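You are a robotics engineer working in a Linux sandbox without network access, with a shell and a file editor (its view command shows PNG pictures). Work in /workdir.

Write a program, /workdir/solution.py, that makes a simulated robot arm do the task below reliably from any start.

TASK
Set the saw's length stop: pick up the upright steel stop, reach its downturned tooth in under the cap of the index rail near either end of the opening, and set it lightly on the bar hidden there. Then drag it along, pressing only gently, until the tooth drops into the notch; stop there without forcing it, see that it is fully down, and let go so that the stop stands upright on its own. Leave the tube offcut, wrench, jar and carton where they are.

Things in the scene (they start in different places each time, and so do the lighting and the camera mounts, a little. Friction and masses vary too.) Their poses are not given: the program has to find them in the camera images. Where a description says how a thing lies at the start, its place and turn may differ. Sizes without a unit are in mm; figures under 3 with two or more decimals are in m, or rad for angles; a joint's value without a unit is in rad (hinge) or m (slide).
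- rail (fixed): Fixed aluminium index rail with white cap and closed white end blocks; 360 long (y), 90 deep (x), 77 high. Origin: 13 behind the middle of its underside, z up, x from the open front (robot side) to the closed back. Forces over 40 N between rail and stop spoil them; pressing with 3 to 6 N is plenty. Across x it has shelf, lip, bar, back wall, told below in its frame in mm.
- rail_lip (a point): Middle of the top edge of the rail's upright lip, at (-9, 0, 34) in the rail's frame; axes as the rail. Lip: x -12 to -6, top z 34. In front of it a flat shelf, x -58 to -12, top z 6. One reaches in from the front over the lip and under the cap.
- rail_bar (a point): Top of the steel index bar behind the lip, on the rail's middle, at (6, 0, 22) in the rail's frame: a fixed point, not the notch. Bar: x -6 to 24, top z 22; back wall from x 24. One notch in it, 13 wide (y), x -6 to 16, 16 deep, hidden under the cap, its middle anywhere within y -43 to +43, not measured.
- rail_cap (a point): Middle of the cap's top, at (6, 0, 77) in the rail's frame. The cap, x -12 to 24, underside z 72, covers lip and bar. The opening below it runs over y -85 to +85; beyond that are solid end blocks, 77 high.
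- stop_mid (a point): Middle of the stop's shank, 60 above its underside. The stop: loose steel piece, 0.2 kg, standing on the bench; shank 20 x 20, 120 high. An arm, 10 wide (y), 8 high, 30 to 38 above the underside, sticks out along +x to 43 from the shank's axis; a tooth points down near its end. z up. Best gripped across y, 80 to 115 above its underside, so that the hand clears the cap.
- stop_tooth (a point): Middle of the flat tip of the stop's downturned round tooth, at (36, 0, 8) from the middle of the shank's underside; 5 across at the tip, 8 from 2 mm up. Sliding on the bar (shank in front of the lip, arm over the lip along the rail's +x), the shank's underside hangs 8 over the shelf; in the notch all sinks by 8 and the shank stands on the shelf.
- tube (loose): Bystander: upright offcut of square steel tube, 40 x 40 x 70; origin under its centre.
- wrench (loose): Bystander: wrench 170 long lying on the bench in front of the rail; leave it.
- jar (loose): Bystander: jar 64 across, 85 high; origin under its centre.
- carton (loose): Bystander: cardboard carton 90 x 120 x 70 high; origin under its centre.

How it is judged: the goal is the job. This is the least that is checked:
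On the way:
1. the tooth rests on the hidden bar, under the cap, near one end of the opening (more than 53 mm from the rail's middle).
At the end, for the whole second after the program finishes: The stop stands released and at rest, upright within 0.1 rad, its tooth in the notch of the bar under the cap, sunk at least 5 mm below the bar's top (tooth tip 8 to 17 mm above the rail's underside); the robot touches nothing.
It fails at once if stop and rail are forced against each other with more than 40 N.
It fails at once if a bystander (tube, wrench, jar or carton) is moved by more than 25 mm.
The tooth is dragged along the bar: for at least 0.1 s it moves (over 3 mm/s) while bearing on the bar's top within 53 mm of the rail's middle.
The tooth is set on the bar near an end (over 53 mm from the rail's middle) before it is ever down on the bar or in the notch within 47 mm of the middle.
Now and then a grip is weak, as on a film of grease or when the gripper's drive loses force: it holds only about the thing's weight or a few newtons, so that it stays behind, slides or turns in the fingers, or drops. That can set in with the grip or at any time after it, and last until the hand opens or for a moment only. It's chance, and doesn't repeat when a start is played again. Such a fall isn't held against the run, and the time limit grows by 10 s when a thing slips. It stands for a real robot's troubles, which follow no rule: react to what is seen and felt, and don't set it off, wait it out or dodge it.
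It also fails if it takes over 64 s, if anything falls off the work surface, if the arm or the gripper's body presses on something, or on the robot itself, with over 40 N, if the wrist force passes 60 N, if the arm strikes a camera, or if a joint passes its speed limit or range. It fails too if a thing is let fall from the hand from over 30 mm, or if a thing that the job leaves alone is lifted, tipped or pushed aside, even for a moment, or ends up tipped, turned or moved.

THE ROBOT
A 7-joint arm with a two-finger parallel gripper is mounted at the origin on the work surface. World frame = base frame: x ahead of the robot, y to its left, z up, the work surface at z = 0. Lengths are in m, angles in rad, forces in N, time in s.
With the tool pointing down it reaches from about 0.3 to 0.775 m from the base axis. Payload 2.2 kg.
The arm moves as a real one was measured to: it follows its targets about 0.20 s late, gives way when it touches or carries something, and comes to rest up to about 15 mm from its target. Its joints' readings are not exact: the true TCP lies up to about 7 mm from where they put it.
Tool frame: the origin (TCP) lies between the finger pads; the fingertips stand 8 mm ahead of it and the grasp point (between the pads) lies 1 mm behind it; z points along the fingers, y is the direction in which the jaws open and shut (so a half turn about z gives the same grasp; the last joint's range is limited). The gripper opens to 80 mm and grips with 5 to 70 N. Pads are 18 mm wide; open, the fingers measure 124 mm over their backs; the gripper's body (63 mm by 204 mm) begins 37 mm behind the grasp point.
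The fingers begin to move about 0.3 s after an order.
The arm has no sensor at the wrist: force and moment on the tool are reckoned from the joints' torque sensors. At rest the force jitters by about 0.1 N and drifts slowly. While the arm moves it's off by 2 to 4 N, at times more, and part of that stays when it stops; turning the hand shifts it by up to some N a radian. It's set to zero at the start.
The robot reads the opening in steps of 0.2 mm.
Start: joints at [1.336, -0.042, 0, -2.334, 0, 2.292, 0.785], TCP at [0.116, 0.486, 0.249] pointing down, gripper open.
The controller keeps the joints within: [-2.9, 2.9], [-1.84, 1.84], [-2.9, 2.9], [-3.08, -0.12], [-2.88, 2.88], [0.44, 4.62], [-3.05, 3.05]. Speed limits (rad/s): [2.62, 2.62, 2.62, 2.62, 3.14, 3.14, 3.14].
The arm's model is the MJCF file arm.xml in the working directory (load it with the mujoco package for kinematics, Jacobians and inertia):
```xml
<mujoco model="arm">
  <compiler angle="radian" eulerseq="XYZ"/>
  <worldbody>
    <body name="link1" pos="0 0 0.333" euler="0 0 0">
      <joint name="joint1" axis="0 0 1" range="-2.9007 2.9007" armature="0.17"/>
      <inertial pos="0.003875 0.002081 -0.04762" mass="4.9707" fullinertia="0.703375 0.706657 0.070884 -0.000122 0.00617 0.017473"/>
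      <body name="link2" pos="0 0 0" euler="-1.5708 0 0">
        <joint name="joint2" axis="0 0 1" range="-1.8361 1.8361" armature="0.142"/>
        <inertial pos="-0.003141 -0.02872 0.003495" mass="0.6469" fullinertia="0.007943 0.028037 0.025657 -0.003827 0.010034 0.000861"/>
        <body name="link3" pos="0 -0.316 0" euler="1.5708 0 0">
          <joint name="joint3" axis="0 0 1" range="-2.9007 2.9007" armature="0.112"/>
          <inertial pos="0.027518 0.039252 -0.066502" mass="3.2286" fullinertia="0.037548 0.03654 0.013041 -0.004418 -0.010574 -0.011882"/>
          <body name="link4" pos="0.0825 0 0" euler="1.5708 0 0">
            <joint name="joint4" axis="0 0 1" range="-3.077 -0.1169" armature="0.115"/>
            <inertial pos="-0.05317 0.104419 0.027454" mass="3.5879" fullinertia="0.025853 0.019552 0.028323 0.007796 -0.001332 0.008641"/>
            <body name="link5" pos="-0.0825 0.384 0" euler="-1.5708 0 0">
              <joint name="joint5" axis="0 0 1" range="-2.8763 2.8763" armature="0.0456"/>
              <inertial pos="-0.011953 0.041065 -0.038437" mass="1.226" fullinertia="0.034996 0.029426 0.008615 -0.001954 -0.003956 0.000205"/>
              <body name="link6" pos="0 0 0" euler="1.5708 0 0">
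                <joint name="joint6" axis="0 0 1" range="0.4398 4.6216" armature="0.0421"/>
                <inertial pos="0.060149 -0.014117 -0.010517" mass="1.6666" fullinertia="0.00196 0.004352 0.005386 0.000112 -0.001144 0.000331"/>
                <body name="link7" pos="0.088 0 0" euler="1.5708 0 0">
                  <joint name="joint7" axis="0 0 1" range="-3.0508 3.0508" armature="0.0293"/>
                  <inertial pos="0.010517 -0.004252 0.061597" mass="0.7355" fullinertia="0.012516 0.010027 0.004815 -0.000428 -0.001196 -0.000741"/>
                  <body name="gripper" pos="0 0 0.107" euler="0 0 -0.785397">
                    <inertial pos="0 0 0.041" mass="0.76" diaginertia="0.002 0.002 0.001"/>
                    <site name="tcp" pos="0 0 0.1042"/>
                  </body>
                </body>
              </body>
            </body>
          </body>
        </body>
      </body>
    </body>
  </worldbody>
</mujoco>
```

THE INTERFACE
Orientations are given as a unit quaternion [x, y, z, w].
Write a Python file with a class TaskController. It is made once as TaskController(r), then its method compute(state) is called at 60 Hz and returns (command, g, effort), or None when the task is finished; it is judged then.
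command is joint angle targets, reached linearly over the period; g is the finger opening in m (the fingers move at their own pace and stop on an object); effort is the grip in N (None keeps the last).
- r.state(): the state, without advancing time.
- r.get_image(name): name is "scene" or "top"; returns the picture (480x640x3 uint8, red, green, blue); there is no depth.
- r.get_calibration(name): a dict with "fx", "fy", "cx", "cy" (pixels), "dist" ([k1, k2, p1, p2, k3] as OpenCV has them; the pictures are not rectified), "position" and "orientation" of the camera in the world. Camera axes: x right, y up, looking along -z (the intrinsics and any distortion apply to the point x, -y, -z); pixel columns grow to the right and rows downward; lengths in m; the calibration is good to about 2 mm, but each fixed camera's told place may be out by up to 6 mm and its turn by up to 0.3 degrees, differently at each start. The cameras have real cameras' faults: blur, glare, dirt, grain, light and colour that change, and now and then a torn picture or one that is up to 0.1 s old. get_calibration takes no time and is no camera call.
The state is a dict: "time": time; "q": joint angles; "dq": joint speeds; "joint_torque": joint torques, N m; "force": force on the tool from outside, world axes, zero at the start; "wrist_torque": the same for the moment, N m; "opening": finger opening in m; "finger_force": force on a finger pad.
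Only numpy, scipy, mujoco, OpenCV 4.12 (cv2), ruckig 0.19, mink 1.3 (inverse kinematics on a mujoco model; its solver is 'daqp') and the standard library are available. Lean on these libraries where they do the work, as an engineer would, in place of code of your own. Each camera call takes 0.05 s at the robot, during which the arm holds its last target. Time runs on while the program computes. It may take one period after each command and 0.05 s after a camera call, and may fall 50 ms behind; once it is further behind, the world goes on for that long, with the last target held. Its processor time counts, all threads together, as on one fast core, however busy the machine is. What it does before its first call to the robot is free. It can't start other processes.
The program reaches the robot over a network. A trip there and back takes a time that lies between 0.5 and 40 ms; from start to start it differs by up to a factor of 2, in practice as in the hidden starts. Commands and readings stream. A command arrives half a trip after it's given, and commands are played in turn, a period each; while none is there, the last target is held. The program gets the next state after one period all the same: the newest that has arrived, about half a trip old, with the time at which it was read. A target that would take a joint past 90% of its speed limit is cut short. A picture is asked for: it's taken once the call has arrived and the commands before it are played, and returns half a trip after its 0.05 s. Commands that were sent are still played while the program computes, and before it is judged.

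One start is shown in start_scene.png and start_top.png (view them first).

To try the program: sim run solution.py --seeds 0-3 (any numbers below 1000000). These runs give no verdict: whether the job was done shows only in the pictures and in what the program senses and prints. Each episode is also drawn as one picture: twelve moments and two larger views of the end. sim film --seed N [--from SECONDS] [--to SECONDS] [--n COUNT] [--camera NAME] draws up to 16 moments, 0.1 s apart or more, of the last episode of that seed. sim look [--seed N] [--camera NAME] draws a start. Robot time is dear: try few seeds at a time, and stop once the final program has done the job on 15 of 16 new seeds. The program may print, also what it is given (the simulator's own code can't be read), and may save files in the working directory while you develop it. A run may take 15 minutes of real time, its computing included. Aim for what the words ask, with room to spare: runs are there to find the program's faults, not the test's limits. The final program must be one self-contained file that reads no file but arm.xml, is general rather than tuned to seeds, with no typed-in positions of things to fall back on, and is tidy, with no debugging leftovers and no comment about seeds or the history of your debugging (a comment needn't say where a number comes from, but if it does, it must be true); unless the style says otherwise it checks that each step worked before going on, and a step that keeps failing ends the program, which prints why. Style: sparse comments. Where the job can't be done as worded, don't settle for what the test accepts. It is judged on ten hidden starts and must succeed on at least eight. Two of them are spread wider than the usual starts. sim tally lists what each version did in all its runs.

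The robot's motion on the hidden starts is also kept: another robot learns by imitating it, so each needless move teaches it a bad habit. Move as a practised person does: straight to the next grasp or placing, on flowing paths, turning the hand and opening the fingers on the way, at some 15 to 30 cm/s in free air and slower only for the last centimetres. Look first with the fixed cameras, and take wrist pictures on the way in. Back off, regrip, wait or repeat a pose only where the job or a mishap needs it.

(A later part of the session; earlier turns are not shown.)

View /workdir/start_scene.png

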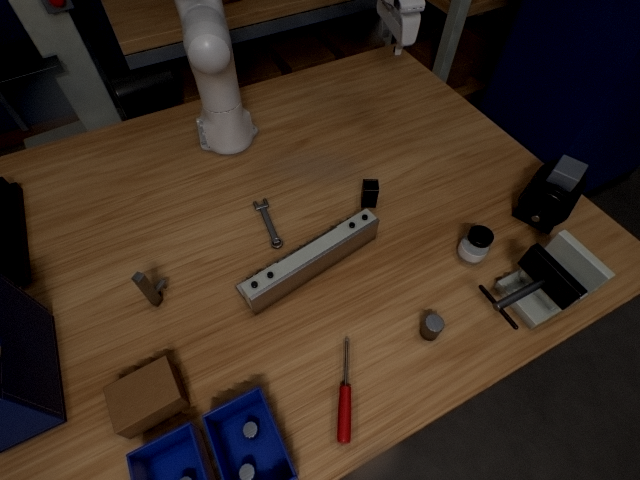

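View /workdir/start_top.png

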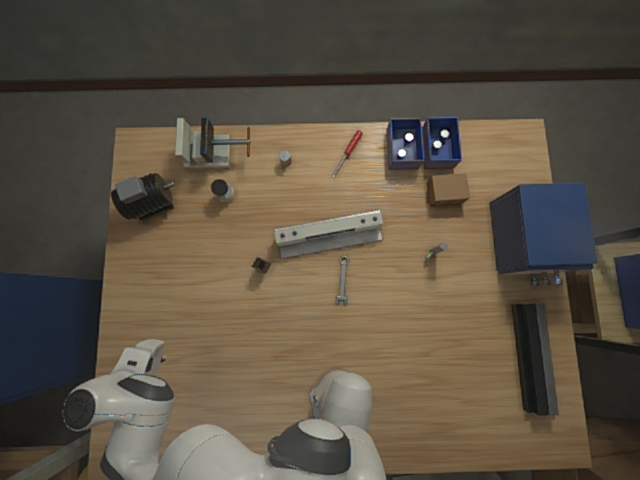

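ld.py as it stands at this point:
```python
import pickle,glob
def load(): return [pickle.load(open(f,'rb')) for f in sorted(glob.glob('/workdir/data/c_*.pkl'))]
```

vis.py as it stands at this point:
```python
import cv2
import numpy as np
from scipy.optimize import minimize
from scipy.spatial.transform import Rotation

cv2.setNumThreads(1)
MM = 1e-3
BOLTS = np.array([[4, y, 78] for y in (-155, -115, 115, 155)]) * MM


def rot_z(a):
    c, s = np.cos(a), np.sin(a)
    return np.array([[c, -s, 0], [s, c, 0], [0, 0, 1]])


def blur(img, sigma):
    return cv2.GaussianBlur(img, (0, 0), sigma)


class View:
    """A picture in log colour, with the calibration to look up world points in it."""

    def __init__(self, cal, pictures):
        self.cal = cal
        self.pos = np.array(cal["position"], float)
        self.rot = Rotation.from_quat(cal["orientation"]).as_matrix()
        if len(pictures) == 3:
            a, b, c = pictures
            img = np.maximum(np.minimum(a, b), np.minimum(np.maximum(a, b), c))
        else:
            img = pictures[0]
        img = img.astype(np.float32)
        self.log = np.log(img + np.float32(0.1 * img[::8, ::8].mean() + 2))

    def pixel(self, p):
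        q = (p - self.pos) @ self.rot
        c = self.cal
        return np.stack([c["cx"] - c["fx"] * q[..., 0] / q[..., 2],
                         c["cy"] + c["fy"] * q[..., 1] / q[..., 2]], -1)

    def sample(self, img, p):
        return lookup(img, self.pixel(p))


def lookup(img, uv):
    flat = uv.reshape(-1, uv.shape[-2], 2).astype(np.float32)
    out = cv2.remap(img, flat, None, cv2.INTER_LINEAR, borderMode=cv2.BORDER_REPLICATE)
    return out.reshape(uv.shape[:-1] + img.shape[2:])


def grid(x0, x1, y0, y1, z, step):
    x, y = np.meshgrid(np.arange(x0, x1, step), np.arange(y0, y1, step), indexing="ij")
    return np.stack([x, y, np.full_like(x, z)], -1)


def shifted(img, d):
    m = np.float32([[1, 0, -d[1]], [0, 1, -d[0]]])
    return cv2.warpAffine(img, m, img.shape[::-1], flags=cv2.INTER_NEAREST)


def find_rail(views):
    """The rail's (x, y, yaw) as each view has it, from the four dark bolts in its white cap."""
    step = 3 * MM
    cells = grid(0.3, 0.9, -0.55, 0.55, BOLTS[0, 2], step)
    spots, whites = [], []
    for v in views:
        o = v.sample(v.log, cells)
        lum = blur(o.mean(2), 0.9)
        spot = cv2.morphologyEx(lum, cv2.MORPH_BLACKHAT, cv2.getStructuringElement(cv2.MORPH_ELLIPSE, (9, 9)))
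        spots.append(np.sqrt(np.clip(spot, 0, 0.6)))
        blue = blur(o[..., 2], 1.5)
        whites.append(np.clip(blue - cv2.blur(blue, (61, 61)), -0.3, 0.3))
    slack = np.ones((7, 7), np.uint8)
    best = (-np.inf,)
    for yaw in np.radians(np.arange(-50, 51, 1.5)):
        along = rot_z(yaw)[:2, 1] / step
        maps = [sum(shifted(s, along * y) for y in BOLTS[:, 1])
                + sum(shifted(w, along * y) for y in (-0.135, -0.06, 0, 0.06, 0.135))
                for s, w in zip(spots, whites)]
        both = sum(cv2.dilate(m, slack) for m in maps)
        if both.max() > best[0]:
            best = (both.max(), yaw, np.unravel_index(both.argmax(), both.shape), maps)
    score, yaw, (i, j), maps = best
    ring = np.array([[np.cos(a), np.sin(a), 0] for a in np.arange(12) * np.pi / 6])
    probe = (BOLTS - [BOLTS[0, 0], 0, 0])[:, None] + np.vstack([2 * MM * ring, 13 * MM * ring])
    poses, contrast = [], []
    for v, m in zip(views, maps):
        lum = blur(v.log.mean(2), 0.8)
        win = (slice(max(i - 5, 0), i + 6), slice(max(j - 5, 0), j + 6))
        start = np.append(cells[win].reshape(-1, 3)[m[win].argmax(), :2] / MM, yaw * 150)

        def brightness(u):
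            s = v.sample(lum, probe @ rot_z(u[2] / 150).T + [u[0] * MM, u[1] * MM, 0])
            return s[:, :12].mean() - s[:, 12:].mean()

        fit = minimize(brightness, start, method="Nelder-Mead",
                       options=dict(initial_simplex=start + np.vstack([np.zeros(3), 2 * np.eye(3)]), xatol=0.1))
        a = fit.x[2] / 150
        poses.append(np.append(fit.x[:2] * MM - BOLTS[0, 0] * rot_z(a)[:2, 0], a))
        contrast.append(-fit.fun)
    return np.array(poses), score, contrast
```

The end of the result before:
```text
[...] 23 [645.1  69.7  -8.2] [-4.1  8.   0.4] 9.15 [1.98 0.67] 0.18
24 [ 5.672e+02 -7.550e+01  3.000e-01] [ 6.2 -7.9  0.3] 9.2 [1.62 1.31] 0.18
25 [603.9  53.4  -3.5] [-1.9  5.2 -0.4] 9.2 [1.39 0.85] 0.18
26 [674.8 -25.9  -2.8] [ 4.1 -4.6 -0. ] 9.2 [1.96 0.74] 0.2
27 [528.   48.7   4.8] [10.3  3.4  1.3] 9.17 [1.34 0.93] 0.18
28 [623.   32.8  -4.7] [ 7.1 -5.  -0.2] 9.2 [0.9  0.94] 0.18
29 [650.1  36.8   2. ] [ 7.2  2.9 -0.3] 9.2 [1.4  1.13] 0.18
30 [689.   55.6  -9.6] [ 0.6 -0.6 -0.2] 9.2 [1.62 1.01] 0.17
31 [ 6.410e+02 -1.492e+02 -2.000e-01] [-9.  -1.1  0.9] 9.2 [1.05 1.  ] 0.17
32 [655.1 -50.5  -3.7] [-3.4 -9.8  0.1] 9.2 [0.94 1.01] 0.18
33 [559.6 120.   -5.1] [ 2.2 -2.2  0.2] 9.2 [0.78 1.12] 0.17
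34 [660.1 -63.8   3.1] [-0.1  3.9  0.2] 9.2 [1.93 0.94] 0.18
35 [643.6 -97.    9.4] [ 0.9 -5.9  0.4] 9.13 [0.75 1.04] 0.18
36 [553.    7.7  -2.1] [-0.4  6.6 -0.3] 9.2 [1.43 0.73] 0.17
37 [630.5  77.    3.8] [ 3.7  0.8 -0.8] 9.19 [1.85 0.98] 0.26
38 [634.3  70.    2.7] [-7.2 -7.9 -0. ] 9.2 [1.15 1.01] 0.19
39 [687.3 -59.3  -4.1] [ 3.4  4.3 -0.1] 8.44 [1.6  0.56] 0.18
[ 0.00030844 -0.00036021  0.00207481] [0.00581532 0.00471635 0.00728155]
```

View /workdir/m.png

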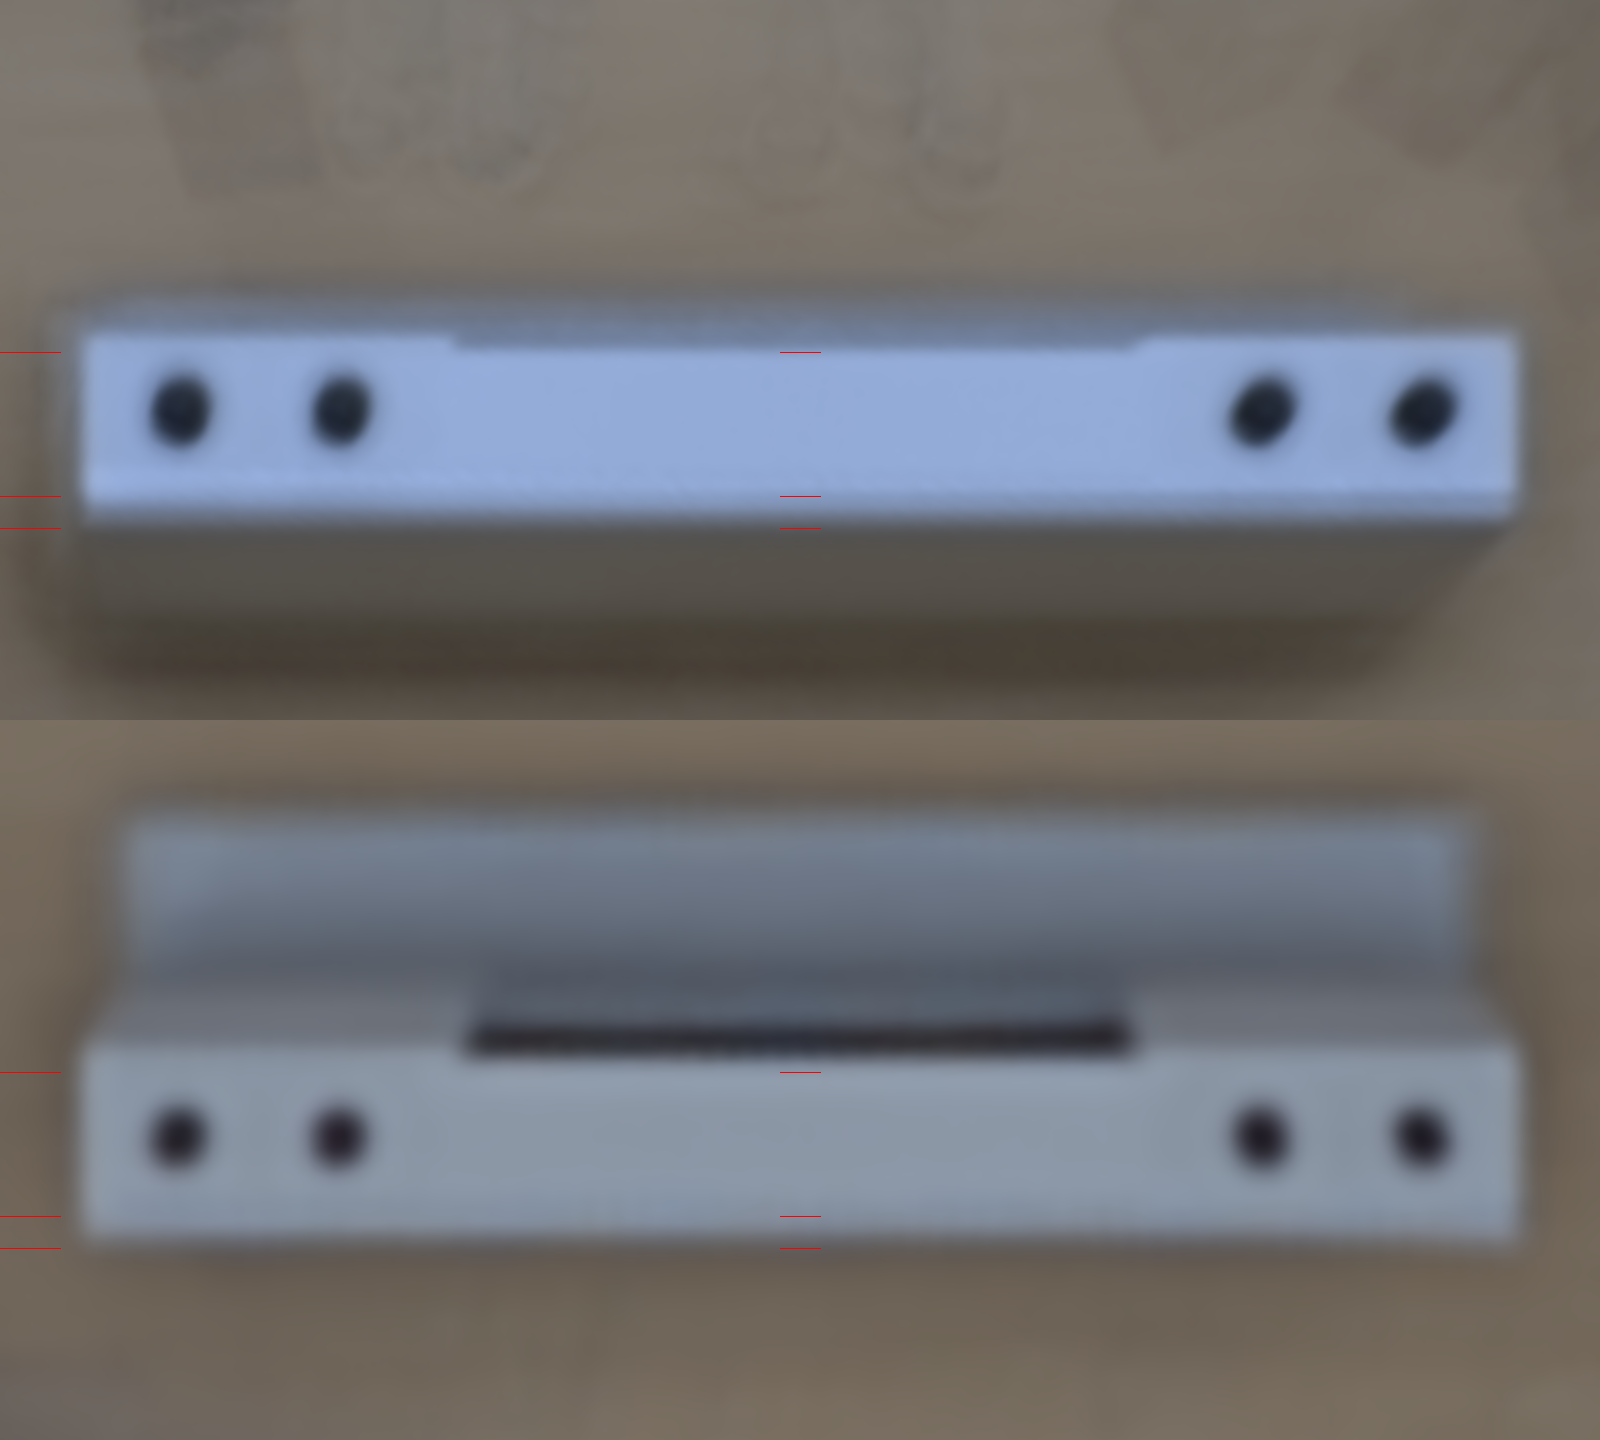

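```bash
cd /workdir; python3 - <<'E'
s=open('vis.py').read()
s=s.replace("[4, y, 78]","[6, y, 78.5]").replace("np.sqrt(np.clip(spot, 0, 0.6))","np.tanh(spot / 0.6)").replace("np.clip(blue - cv2.blur(blue, (61, 61)), -0.3, 0.3)","0.3 * np.tanh((blue - cv2.blur(blue, (61, 61))) / 0.3)")
s=s.replace("""mean() + 2))
""","""mean() + 2))
        red, green, blue = cv2.split(self.log)
        grey = blur(blue - red, 0.7)
        small = cv2.resize(np.clip(128 + 64 * grey, 0, 255).astype(np.uint8), None, fx=0.25, fy=0.25, interpolation=cv2.INTER_AREA)
        wood = (cv2.medianBlur(small, 13).astype(np.float32) - 128) / 64
        self.grey = grey - cv2.resize(wood, grey.shape[::-1])
        self.look = np.dstack([blur(green, 0.6), 1.5 * grey])
""")
s+='''

STOP = np.array([[[-10, -10, 0], [10, 10, 120]], [[10, -5, 30], [43, 5, 38]], [[32.5, -3.5, 8], [39.5, 3.5, 30]]]) * MM
RAIL = np.array([[[-12, -180, 72], [32, 180, 77]], [[-12, -180, 0], [32, 180, 34]], [[24, -180, 0], [32, 180, 77]],
                 [[-16, -180, 0], [32, -85, 77]], [[-16, 85, 0], [32, 180, 77]]]) * MM


def hidden(points, eye, boxes, rot, pos):
    """Which points the boxes (lower and upper corners, posed by rot and pos) hide from the eye."""
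    p = (points - pos) @ rot
    ray = (eye - pos) @ rot - p
    t = (boxes[:, :, None] - p) / (ray + 1e-12)
    near, far = t.min(1).max(-1), t.max(1).min(-1)
    return ((far > near) & (far > 1e-4)).any(0)


def stop_surface():
    """Points on the stop's edges (with direction and edge number) and on its faces (with normal)."""
    points, tangents, edge, inner, normals = [], [], [], [], []
    eye = np.eye(3)
    for k, (lo, hi) in enumerate(STOP):
        mid, half = (lo + hi) / 2, (hi - lo) / 2
        ticks = [((np.arange(n) + 0.5) / n * 2 - 1) for n in np.maximum(np.round(half / (2 * MM)), 1).astype(int)]
        for a in range(3):
            b, c = (a + 1) % 3, (a + 2) % 3
            for sb in (-1, 1):
                for sc in (-1, 1):
                    if k == 2 and a != 2:
                        continue
                    for run in np.array_split(ticks[a], -(-len(ticks[a]) // 10)):
                        points += [mid + half * (t * eye[a] + 1.01 * (sb * eye[b] + sc * eye[c])) for t in run]
                        tangents += [eye[a]] * len(run)
                        edge += [edge[-1] + 1 if edge else 0] * len(run)
                if k < 2:
                    face = [mid + half * (1.01 * sb * eye[a] + u * eye[b] + w * eye[c]) for u in ticks[b] for w in ticks[c]]
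                    inner += face
                    normals += [sb * eye[a]] * len(face)
    return [np.array(x) for x in (points, tangents, edge, inner, normals)]


EDGE_POINT, EDGE_TANGENT, EDGE_NO, FACE_POINT, FACE_NORMAL = stop_surface()


def stop_score(view, rot, pos, moves, blockers=()):
    """How well the picture shows the stop at this pose, for each of the small displacements in moves."""
    up = (FACE_NORMAL @ rot[2]) > 0.7
    p = np.vstack([EDGE_POINT, FACE_POINT[up]]) @ rot.T + pos
    seen = ~hidden(p, view.pos, STOP, rot, pos)
    for b in blockers:
        seen &= ~hidden(p, view.pos, *b)
    on_edge = seen[:len(EDGE_POINT)]
    n = on_edge.sum()
    if n == 0:
        return np.zeros(len(moves))
    uv = view.pixel(p[seen])
    tangent = (view.pixel(p[seen][:n] + MM * EDGE_TANGENT[on_edge] @ rot.T) - uv[:n])
    length = np.linalg.norm(tangent, axis=1) + 1e-9
    normal = tangent[:, ::-1] * [1, -1] / length[:, None]
    centre = p[seen].mean(0)
    uv = uv + (view.pixel(centre + moves) - view.pixel(centre))[:, None]
    step = lookup(view.look, uv[:, :n] + 0.8 * normal) - lookup(view.look, uv[:, :n] - 0.8 * normal)
    starts = np.flatnonzero(np.diff(EDGE_NO[on_edge], prepend=-1))
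    count = np.diff(starts, append=n)
    contrast = np.linalg.norm(np.add.reduceat(step, starts, axis=1), axis=2) / count
    score = (np.tanh(contrast / 0.3) - 0.2) @ np.add.reduceat(4 * length, starts)
    if uv.shape[1] > n:
        score += (np.tanh(lookup(view.grey, uv[:, n:]) / 0.25) - 0.3).sum(1) * 1.0
    return score


def flat_moves(reach, step):
    return grid(-reach, reach + step / 2, -reach, reach + step / 2, 0, step).reshape(-1, 3)


def stop_candidates(views, offsets, rail, count=5):
    """Places where both views have a small grey patch at the height of the stop's top."""
    step = 3 * MM
    cells = grid(0.2, 0.8, -0.55, 0.55, STOP[0, 1, 2], step)
    both = 1
    for v, off in zip(views, offsets):
        g = v.sample(v.grey, cells + off)
        around = np.max([shifted(blur(g, 1.5), d) + shifted(blur(g, 1.5), -d) for d in np.array([[7, 0], [5, 5], [0, 7], [5, -5]])], 0)
        patch = np.tanh(np.maximum(blur(g, 1.5) - 0.35 * np.maximum(around, 0), 0) / 0.3)
        both = both * cv2.dilate(patch, np.ones((3, 3), np.uint8))
    both = blur(both, 1)
    found = []
    for _ in range(count):
        i, j = np.unravel_index(both.argmax(), both.shape)
        found.append((cells[i, j] * [1, 1, 0], both[i, j]))
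        both[max(i - 8, 0):i + 9, max(j - 8, 0):j + 9] = 0
    return found


def find_stop(views, offsets, rail):
    blockers = [(RAIL, rot_z(rail[2]), np.append(rail[:2], 0))]
    def fit(pos, yaw, moves):
        s = [stop_score(v, rot_z(yaw), p, moves, blockers) for v, p in zip(views, pos)]
        return sum(x.max() for x in s), yaw, [p + moves[x.argmax()] for p, x in zip(pos, s)]
    wide, near = flat_moves(7.5 * MM, 1.5 * MM), flat_moves(2 * MM, 1 * MM)
    first = lambda f: f[0]
    c = stop_candidates(views, offsets, rail)
    rough = [max((fit(p + offsets, a, wide) for a in np.radians([0, 30, 60])), key=first) for p, _ in c]
    best = max(rough, key=first)
    fits = [fit(best[2], a, flat_moves(3 * MM, 1 * MM)) for a in np.radians(np.arange(-180, 180, 10))]
    best = max(fits, key=first)
    other = max(f[0] for f in fits if np.cos(f[1] - best[1]) < 0.8)
    best = max((fit(best[2], best[1] + a, near) for a in np.radians(np.arange(-8, 9, 2))), key=first)
    return best, other, [round(float(x[1]),2) for x in c], [round(r[0]) for r in rough]
'''
open('vis.py','w').write(s)
E
cat > t3.py <<'E'
from ld import *
from vis import *
import time,sys
D=load();tiles=[]
for k,d in enumerate(D):
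    V=[View(d['cal'][n],d['im'][n]) for n in('scene','top')]
    p,s,c=find_rail(V);rail=p.mean(0);off=(p-rail)*[1,1,0]
    t=time.process_time()
    (sc,yaw,pos),oth,c,ro=find_stop(V,off,rail)
    print(k,(np.mean(pos,0)[:2]*1e3).round(),round(yaw*57.3),((pos[0]-pos[1]-off[0]+off[1])[:2]*1e3).round(),round(sc),round(oth),c,ro,round(time.process_time()-t,2))
    r=[]
    for v,n,q in zip(V,('scene','top'),pos):
        im=np.median(d['im'][n],0)[...,::-1].astype(np.float32);c=v.pixel(q+[0,0,.055]).round().astype(int)
        h=30 if n=='scene' else 20;S=180/(2*h)
        cr=im[c[1]-h:c[1]+h,c[0]-h:c[0]+h];cr=cv2.resize((cr*150/np.median(cr[...,2])).clip(0,255).astype(np.uint8),(180,180),interpolation=cv2.INTER_CUBIC)
        P=EDGE_POINT@rot_z(yaw).T+q;P=P[~hidden(P,v.pos,STOP,rot_z(yaw),q)]
        for u in (v.pixel(P)-c+h+.5)*S: cv2.circle(cr,(int(u[0]),int(u[1])),0,(0,255,0))
        r.append(cr)
    r=np.hstack(r);cv2.putText(r,str(k),(2,14),0,.5,(255,255,255));tiles.append(r)
while len(tiles)%5: tiles.append(tiles[0]*0)
for j in range(0,len(tiles),40):
  T=tiles[j:j+40];cv2.imwrite('m%s.png'%(j//40 or ''),np.vstack([np.hstack(T[i:i+5]) for i in range(0,len(T),5)]))
E
python3 t3.py
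```

View /workdir/m.png

```text
0 [ 783. -338.] -30 [6. 1.] 191 182 [0.98, 0.86, 0.77, 0.72, 0.54] [145, 170, 165, 143, 89] 0.11
1 [ 788. -211.] 4 [ 4. -6.] 196 175 [0.97, 0.92, 0.73, 0.65, 0.65] [158, 190, 169, 170, 155] 0.12
2 [ 781. -327.] 136 [ 1. -2.] 182 161 [0.91, 0.73, 0.71, 0.66, 0.49] [140, 154, 75, 164, 135] 0.12
3 [ 779. -214.] 4 [13. -8.] 186 167 [0.95, 0.74, 0.7, 0.51, 0.49] [140, 152, 172, 83, 129] 0.13
4 [ 785. -215.] 18 [-14.  -3.] 208 199 [0.97, 0.85, 0.76, 0.73, 0.7] [145, 186, 186, 128, 138] 0.12
5 [ 790. -216.] -94 [-12.  -9.] 200 173 [0.97, 0.91, 0.75, 0.64, 0.63] [154, 150, 172, 156, 107] 0.11
6 [ 772. -334.] 130 [ 1. -6.] 199 185 [0.94, 0.76, 0.64, 0.59, 0.58] [148, 180, 126, 109, 183] 0.11
7 [ 790. -212.] 0 [-12.  -6.] 189 185 [0.9, 0.68, 0.64, 0.59, 0.48] [154, 166, 171, 170, 87] 0.11
8 [ 790. -212.] -94 [-7. -8.] 195 180 [0.93, 0.7, 0.61, 0.59, 0.56] [142, 177, 152, 137, 163] 0.11
9 [ 793. -214.] -86 [ 3. -4.] 206 188 [0.99, 0.86, 0.8, 0.56, 0.53] [143, 146, 188, 186, 93] 0.11
10 [ 787. -212.] -92 [-8.  2.] 192 186 [0.96, 0.8, 0.72, 0.68, 0.56] [159, 177, 184, 125, 74] 0.11
11 [ 771. -212.] 8 [10. -4.] 189 160 [0.76, 0.63, 0.52, 0.5, 0.48] [112, 160, 115, 61, 167] 0.11
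12 [ 789. -213.] 6 [-6.  2.] 178 171 [0.93, 0.89, 0.73, 0.68, 0.64] [84, 172, 107, 135, 100] 0.11
13 [ 784. -294.] -2 [-10.  -0.] 181 167 [0.95, 0.93, 0.77, 0.67, 0.49] [147, 180, 180, 105, 124] 0.11
14 [ 780. -213.] 4 [ 9. -7.] 192 184 [0.96, 0.84, 0.68, 0.5, 0.49] [177, 184, 120, 74, 165] 0.17
15 [ 782. -329.] 24 [  1. -12.] 183 181 [0.96, 0.82, 0.81, 0.76, 0.58] [111, 170, 166, 153, 120] 0.11
16 [ 787. -215.] -2 [-4.  1.] 161 159 [0.91, 0.87, 0.54, 0.52, 0.41] [90, 159, 96, 113, 61] 0.11
17 [ 778. -333.] -124 [ 5. -1.] 169 168 [0.94, 0.67, 0.65, 0.64, 0.6] [148, 167, 161, 131, 144] 0.11
18 [ 454. -314.] 58 [ 2. -3.] 196 126 [0.94, 0.83, 0.61, 0.5, 0.45] [127, 186, 195, 123, 72] 0.11
19 [ 778. -210.] 4 [17. -6.] 209 187 [0.93, 0.71, 0.62, 0.58, 0.54] [146, 196, 130, 161, 42] 0.11
20 [ 482. -327.] 24 [-2. -1.] 234 151 [0.98, 0.85, 0.75, 0.73, 0.63] [156, 179, 220, 143, 164] 0.11
21 [ 788. -218.] -94 [ 1. -5.] 204 190 [0.97, 0.82, 0.82, 0.79, 0.57] [108, 178, 181, 157, 81] 0.11
22 [ 783. -337.] -20 [ 8. -3.] 162 157 [0.97, 0.81, 0.65, 0.65, 0.54] [135, 136, 147, 105, 101] 0.12
23 [444. -48.] -12 [-1. -3.] 174 149 [0.97, 0.71, 0.67, 0.67, 0.65] [150, 114, 66, 141, 156] 0.11
24 [ 784. -206.] 2 [-5. -8.] 196 192 [0.98, 0.87, 0.78, 0.64, 0.6] [166, 194, 182, 151, 130] 0.11
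25 [ 794. -212.] -86 [-2. -1.] 200 170 [0.99, 0.88, 0.7, 0.69, 0.59] [128, 133, 162, 96, 120] 0.14
26 [509. 185.] 2 [3. 1.] 176 136 [0.88, 0.82, 0.79, 0.71, 0.7] [148, 172, 103, 174, 171] 0.13
27 [ 788. -211.] -106 [-16.  -4.] 181 176 [0.93, 0.75, 0.66, 0.6, 0.53] [146, 162, 132, 119, 126] 0.11
28 [ 785. -213.] 0 [ 3. -5.] 160 151 [0.95, 0.79, 0.68, 0.57, 0.56] [91, 145, 127, 124, 81] 0.12
29 [ 781. -212.] -2 [ 4. -5.] 198 187 [0.96, 0.82, 0.82, 0.67, 0.61] [109, 178, 142, 169, 100] 0.13
30 [ 784. -325.] 142 [-9. -5.] 191 189 [0.99, 0.95, 0.91, 0.65, 0.6] [170, 189, 153, 174, 130] 0.11
31 [ 784. -334.] 138 [ 2. -7.] 189 181 [0.96, 0.81, 0.78, 0.64, 0.62] [149, 160, 113, 97, 181] 0.13
32 [ 771. -420.] 136 [2. 9.] 192 173 [0.91, 0.59, 0.53, 0.41, 0.4] [169, 127, 120, 77, 118] 0.13
33 [ 790. -215.] -86 [-7. -3.] 202 186 [0.98, 0.72, 0.69, 0.65, 0.55] [155, 182, 147, 169, 154] 0.12
34 [ 784. -336.] 32 [7. 5.] 193 188 [0.99, 0.9, 0.85, 0.82, 0.79] [177, 161, 194, 193, 133] 0.11
35 [ 778. -214.] 4 [19. -4.] 169 148 [0.97, 0.64, 0.62, 0.54, 0.52] [120, 97, 159, 147, 120] 0.13
36 [ 777. -336.] 26 [4. 7.] 176 164 [0.98, 0.74, 0.68, 0.68, 0.55] [100, 112, 176, 91, 146] 0.11
37 [ 782. -421.] -74 [18. -1.] 195 188 [0.98, 0.6, 0.54, 0.49, 0.45] [164, 75, 135, 118, 103] 0.12
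38 [ 778. -212.] 0 [11. -4.] 154 142 [0.66, 0.65, 0.61, 0.61, 0.53] [84, 133, 70, 89, 110] 0.12
39 [ 780. -420.] 88 [ 5. -2.] 153 149 [0.57, 0.56, 0.5, 0.43, 0.42] [116, 142, 118, 69, 105] 0.11
/workdir/t3.py:15: RuntimeWarning: divide by zero encountered in divide
  cr=im[c[1]-h:c[1]+h,c[0]-h:c[0]+h];cr=cv2.resize((cr*150/np.median(cr[...,2])).clip(0,255).astype(np.uint8),(180,180),interpolation=cv2.INTER_CUBIC)
/workdir/t3.py:15: RuntimeWarning: invalid value encountered in divide
  cr=im[c[1]-h:c[1]+h,c[0]-h:c[0]+h];cr=cv2.resize((cr*150/np.median(cr[...,2])).clip(0,255).astype(np.uint8),(180,180),interpolation=cv2.INTER_CUBIC)
/workdir/t3.py:15: RuntimeWarning: invalid value encountered in cast
  cr=im[c[1]-h:c[1]+h,c[0]-h:c[0]+h];cr=cv2.resize((cr*150/np.median(cr[...,2])).clip(0,255).astype(np.uint8),(180,180),interpolation=cv2.INTER_CUBIC)
```

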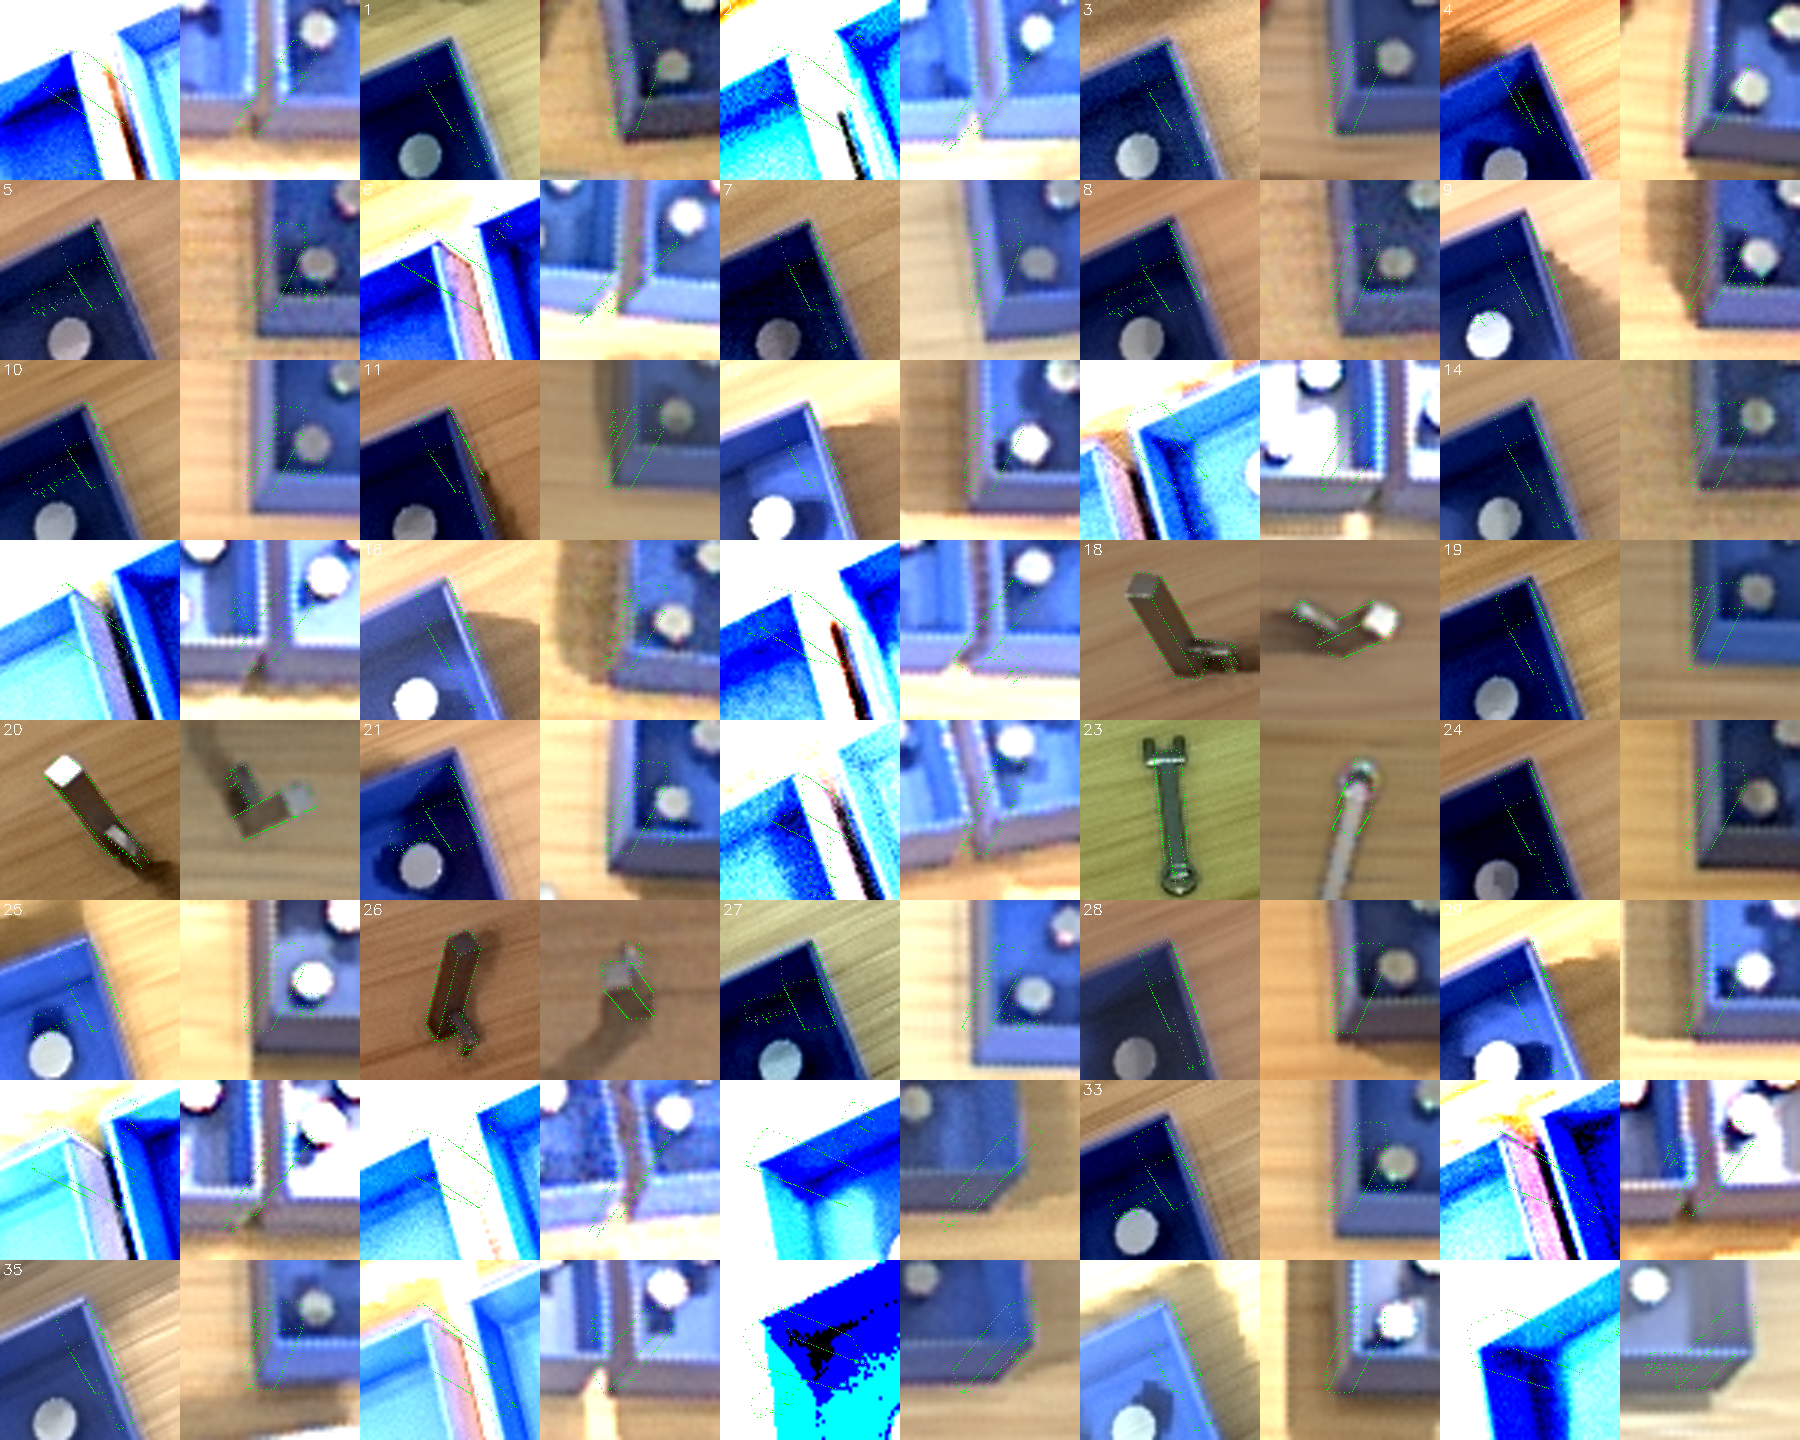

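```bash
cd /workdir; python3 - <<'E'
s=open('vis.py').read()
a=s.index("    both = 1\n");b=s.index("    found = []")
s=s[:a]+'''    both = (np.abs(np.hypot(cells[..., 0], cells[..., 1]) - 0.54) < 0.26).astype(np.float32)
    ring = np.array([[np.cos(a), np.sin(a)] for a in np.arange(12) * np.pi / 6]) * 8
    for v, off, spare in zip(views, offsets, (1, 3)):
        g = blur(v.sample(v.grey, cells + off), 1.5)
        around = np.maximum(np.sort([shifted(g, d) for d in ring], 0)[-spare], 0)
        patch = np.maximum(g - around, 0) / (np.abs(g) + around + 0.1)
        both *= cv2.dilate(patch, np.ones((3, 3), np.uint8))
    both = blur(both, 1)
'''+s[b:]
s=s.replace("    best = max(rough, key=first)\n","    best = rough[np.argmax([r[0] * x[1] ** 0.5 for r, x in zip(rough, c)])]\n")
open('vis.py','w').write(s)
E
python3 t3.py
```

View /workdir/m.png

```text
0 [366. 332.] 74 [ 3. -2.] 139 117 [0.2, 0.04, 0.03, 0.02, 0.02] [127, 23, -13, -38, -55] 0.17
1 [ 427. -181.] 38 [5. 2.] 176 116 [0.47, 0.09, 0.08, 0.05, 0.04] [170, 35, 23, 2, -16] 0.17
2 [ 499. -206.] -78 [1. 3.] 140 86 [0.42, 0.23, 0.07, 0.07, 0.07] [75, 22, 40, -2, 135] 0.17
3 [420. 313.] -60 [-4.  5.] 152 107 [0.31, 0.07, 0.04, 0.03, 0.02] [94, -9, -50, -1, -45] 0.12
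4 [ 365. -347.] 146 [-2.  1.] 209 158 [0.34, 0.17, 0.06, 0.06, 0.05] [128, 23, -2, 5, -12] 0.13
5 [ 401. -362.] 142 [ 0. -0.] 177 120 [0.39, 0.07, 0.05, 0.03, 0.02] [107, -5, -9, 28, -3] 0.12
6 [369. 333.] 134 [-5.  3.] 157 142 [0.3, 0.04, 0.04, 0.03, 0.02] [139, -18, -33, -40, 27] 0.12
7 [473. 228.] 64 [-4.  2.] 176 130 [0.41, 0.07, 0.03, 0.02, 0.02] [170, 126, -2, 39, -35] 0.13
8 [ 404. -259.] 70 [1. 1.] 182 116 [0.36, 0.2, 0.13, 0.11, 0.07] [152, 19, 120, -7, 20] 0.14
9 [329. 351.] 70 [ 4. -3.] 101 70 [0.25, 0.11, 0.01, 0.01, 0.01] [93, 116, -58, -46, 57] 0.13
10 [498. 366.] -60 [-2.  3.] 202 140 [0.38, 0.06, 0.03, 0.02, 0.02] [125, 63, 3, 76, -8] 0.13
11 [451. 323.] 114 [-4. -2.] 93 65 [0.26, 0.15, 0.04, 0.02, 0.02] [61, 55, 108, -15, -12] 0.14
12 [ 472. -311.] -38 [4. 0.] 149 105 [0.4, 0.03, 0.02, 0.01, 0.01] [100, -3, -42, 24, 8] 0.13
13 [ 559. -220.] -166 [ 3. -1.] 162 119 [0.35, 0.07, 0.03, 0.03, 0.03] [105, 3, 0, 60, 33] 0.12
14 [346. 309.] 54 [ 0. -3.] 176 126 [0.32, 0.06, 0.06, 0.04, 0.02] [165, 75, 104, 48, 0] 0.12
15 [431. 258.] 140 [ 4. -2.] 157 122 [0.09, 0.08, 0.07, 0.05, 0.03] [21, 111, 11, 119, -43] 0.12
16 [393.  49.] -6 [-1.  0.] 98 95 [0.19, 0.08, 0.02, 0.02, 0.02] [61, 95, -49, -28, 49] 0.12
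17 [ 440. -303.] 74 [0. 0.] 192 127 [0.42, 0.03, 0.02, 0.02, 0.01] [143, -15, -17, 69, -41] 0.12
18 [ 454. -314.] 58 [ 2. -3.] 196 126 [0.37, 0.08, 0.06, 0.02, 0.02] [195, -23, -14, 0, 46] 0.11
19 [ 302. -341.] -58 [0. 2.] 165 137 [0.36, 0.11, 0.08, 0.07, 0.05] [130, 65, -4, 20, -10] 0.12
20 [ 482. -327.] 24 [-2. -1.] 234 151 [0.46, 0.12, 0.04, 0.03, 0.02] [220, 65, -16, 121, 77] 0.12
21 [ 485. -393.] 120 [4. 1.] 171 111 [0.38, 0.08, 0.07, 0.07, 0.05] [81, 56, -6, 119, -5] 0.12
22 [510. 228.] -146 [1. 0.] 132 94 [0.28, 0.15, 0.06, 0.02, 0.02] [32, 86, 69, 46, 6] 0.12
23 [ 553. -231.] -78 [8. 6.] 173 122 [0.43, 0.12, 0.11, 0.09, 0.09] [117, 4, 9, 156, 15] 0.12
24 [357. 397.] -82 [ 2. -4.] 195 140 [0.36, 0.09, 0.07, 0.06, 0.05] [130, 33, -2, 78, -3] 0.12
25 [ 435. -266.] 166 [3. 2.] 141 108 [0.29, 0.1, 0.06, 0.02, 0.02] [96, 120, -10, -5, -54] 0.12
26 [509. 185.] 2 [3. 1.] 176 136 [0.38, 0.09, 0.09, 0.06, 0.05] [174, 64, 41, 65, 13] 0.12
27 [ 430. -307.] -142 [ 2. -0.] 174 140 [0.27, 0.06, 0.04, 0.02, 0.02] [132, 1, 38, 69, 20] 0.11
28 [475. 167.] 14 [3. 1.] 140 94 [0.2, 0.13, 0.08, 0.06, 0.03] [124, 65, 105, -17, -1] 0.12
29 [396. 327.] 154 [ 4. -2.] 142 100 [0.35, 0.06, 0.03, 0.02, 0.01] [100, -21, 67, -34, -37] 0.12
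30 [489. 211.] 160 [ 4. -2.] 140 94 [0.24, 0.21, 0.09, 0.04, 0.02] [90, 83, 67, 25, 24] 0.15
31 [ 440. -317.] -10 [-4. -2.] 174 112 [0.34, 0.07, 0.05, 0.05, 0.02] [152, 124, -38, -2, -57] 0.12
32 [380. 317.] -90 [-1.  2.] 167 135 [0.35, 0.06, 0.05, 0.03, 0.01] [120, 59, -12, -30, -66] 0.12
33 [435. 318.] 80 [-3.  2.] 161 122 [0.44, 0.14, 0.06, 0.06, 0.04] [147, 41, -2, 119, -9] 0.12
34 [ 552. -322.] -102 [ 1. -3.] 211 148 [0.44, 0.11, 0.09, 0.07, 0.03] [132, 126, 36, 27, 39] 0.12
35 [ 367. -333.] -80 [0. 1.] 190 142 [0.29, 0.11, 0.08, 0.07, 0.03] [120, -10, 8, 111, -2] 0.13
36 [ 411. -348.] -150 [2. 1.] 149 106 [0.41, 0.14, 0.05, 0.03, 0.02] [91, 118, 42, -3, -45] 0.12
37 [455. 174.] 88 [-1.  2.] 174 128 [0.42, 0.12, 0.1, 0.08, 0.05] [136, 26, 136, 6, 26] 0.13
38 [ 541. -279.] -52 [ 2. -1.] 135 96 [0.22, 0.09, 0.03, 0.02, 0.02] [84, 85, -2, -18, -22] 0.12
39 [ 467. -356.] 108 [3. 0.] 224 141 [0.27, 0.16, 0.13, 0.1, 0.05] [118, 18, 25, 24, 30] 0.12
```

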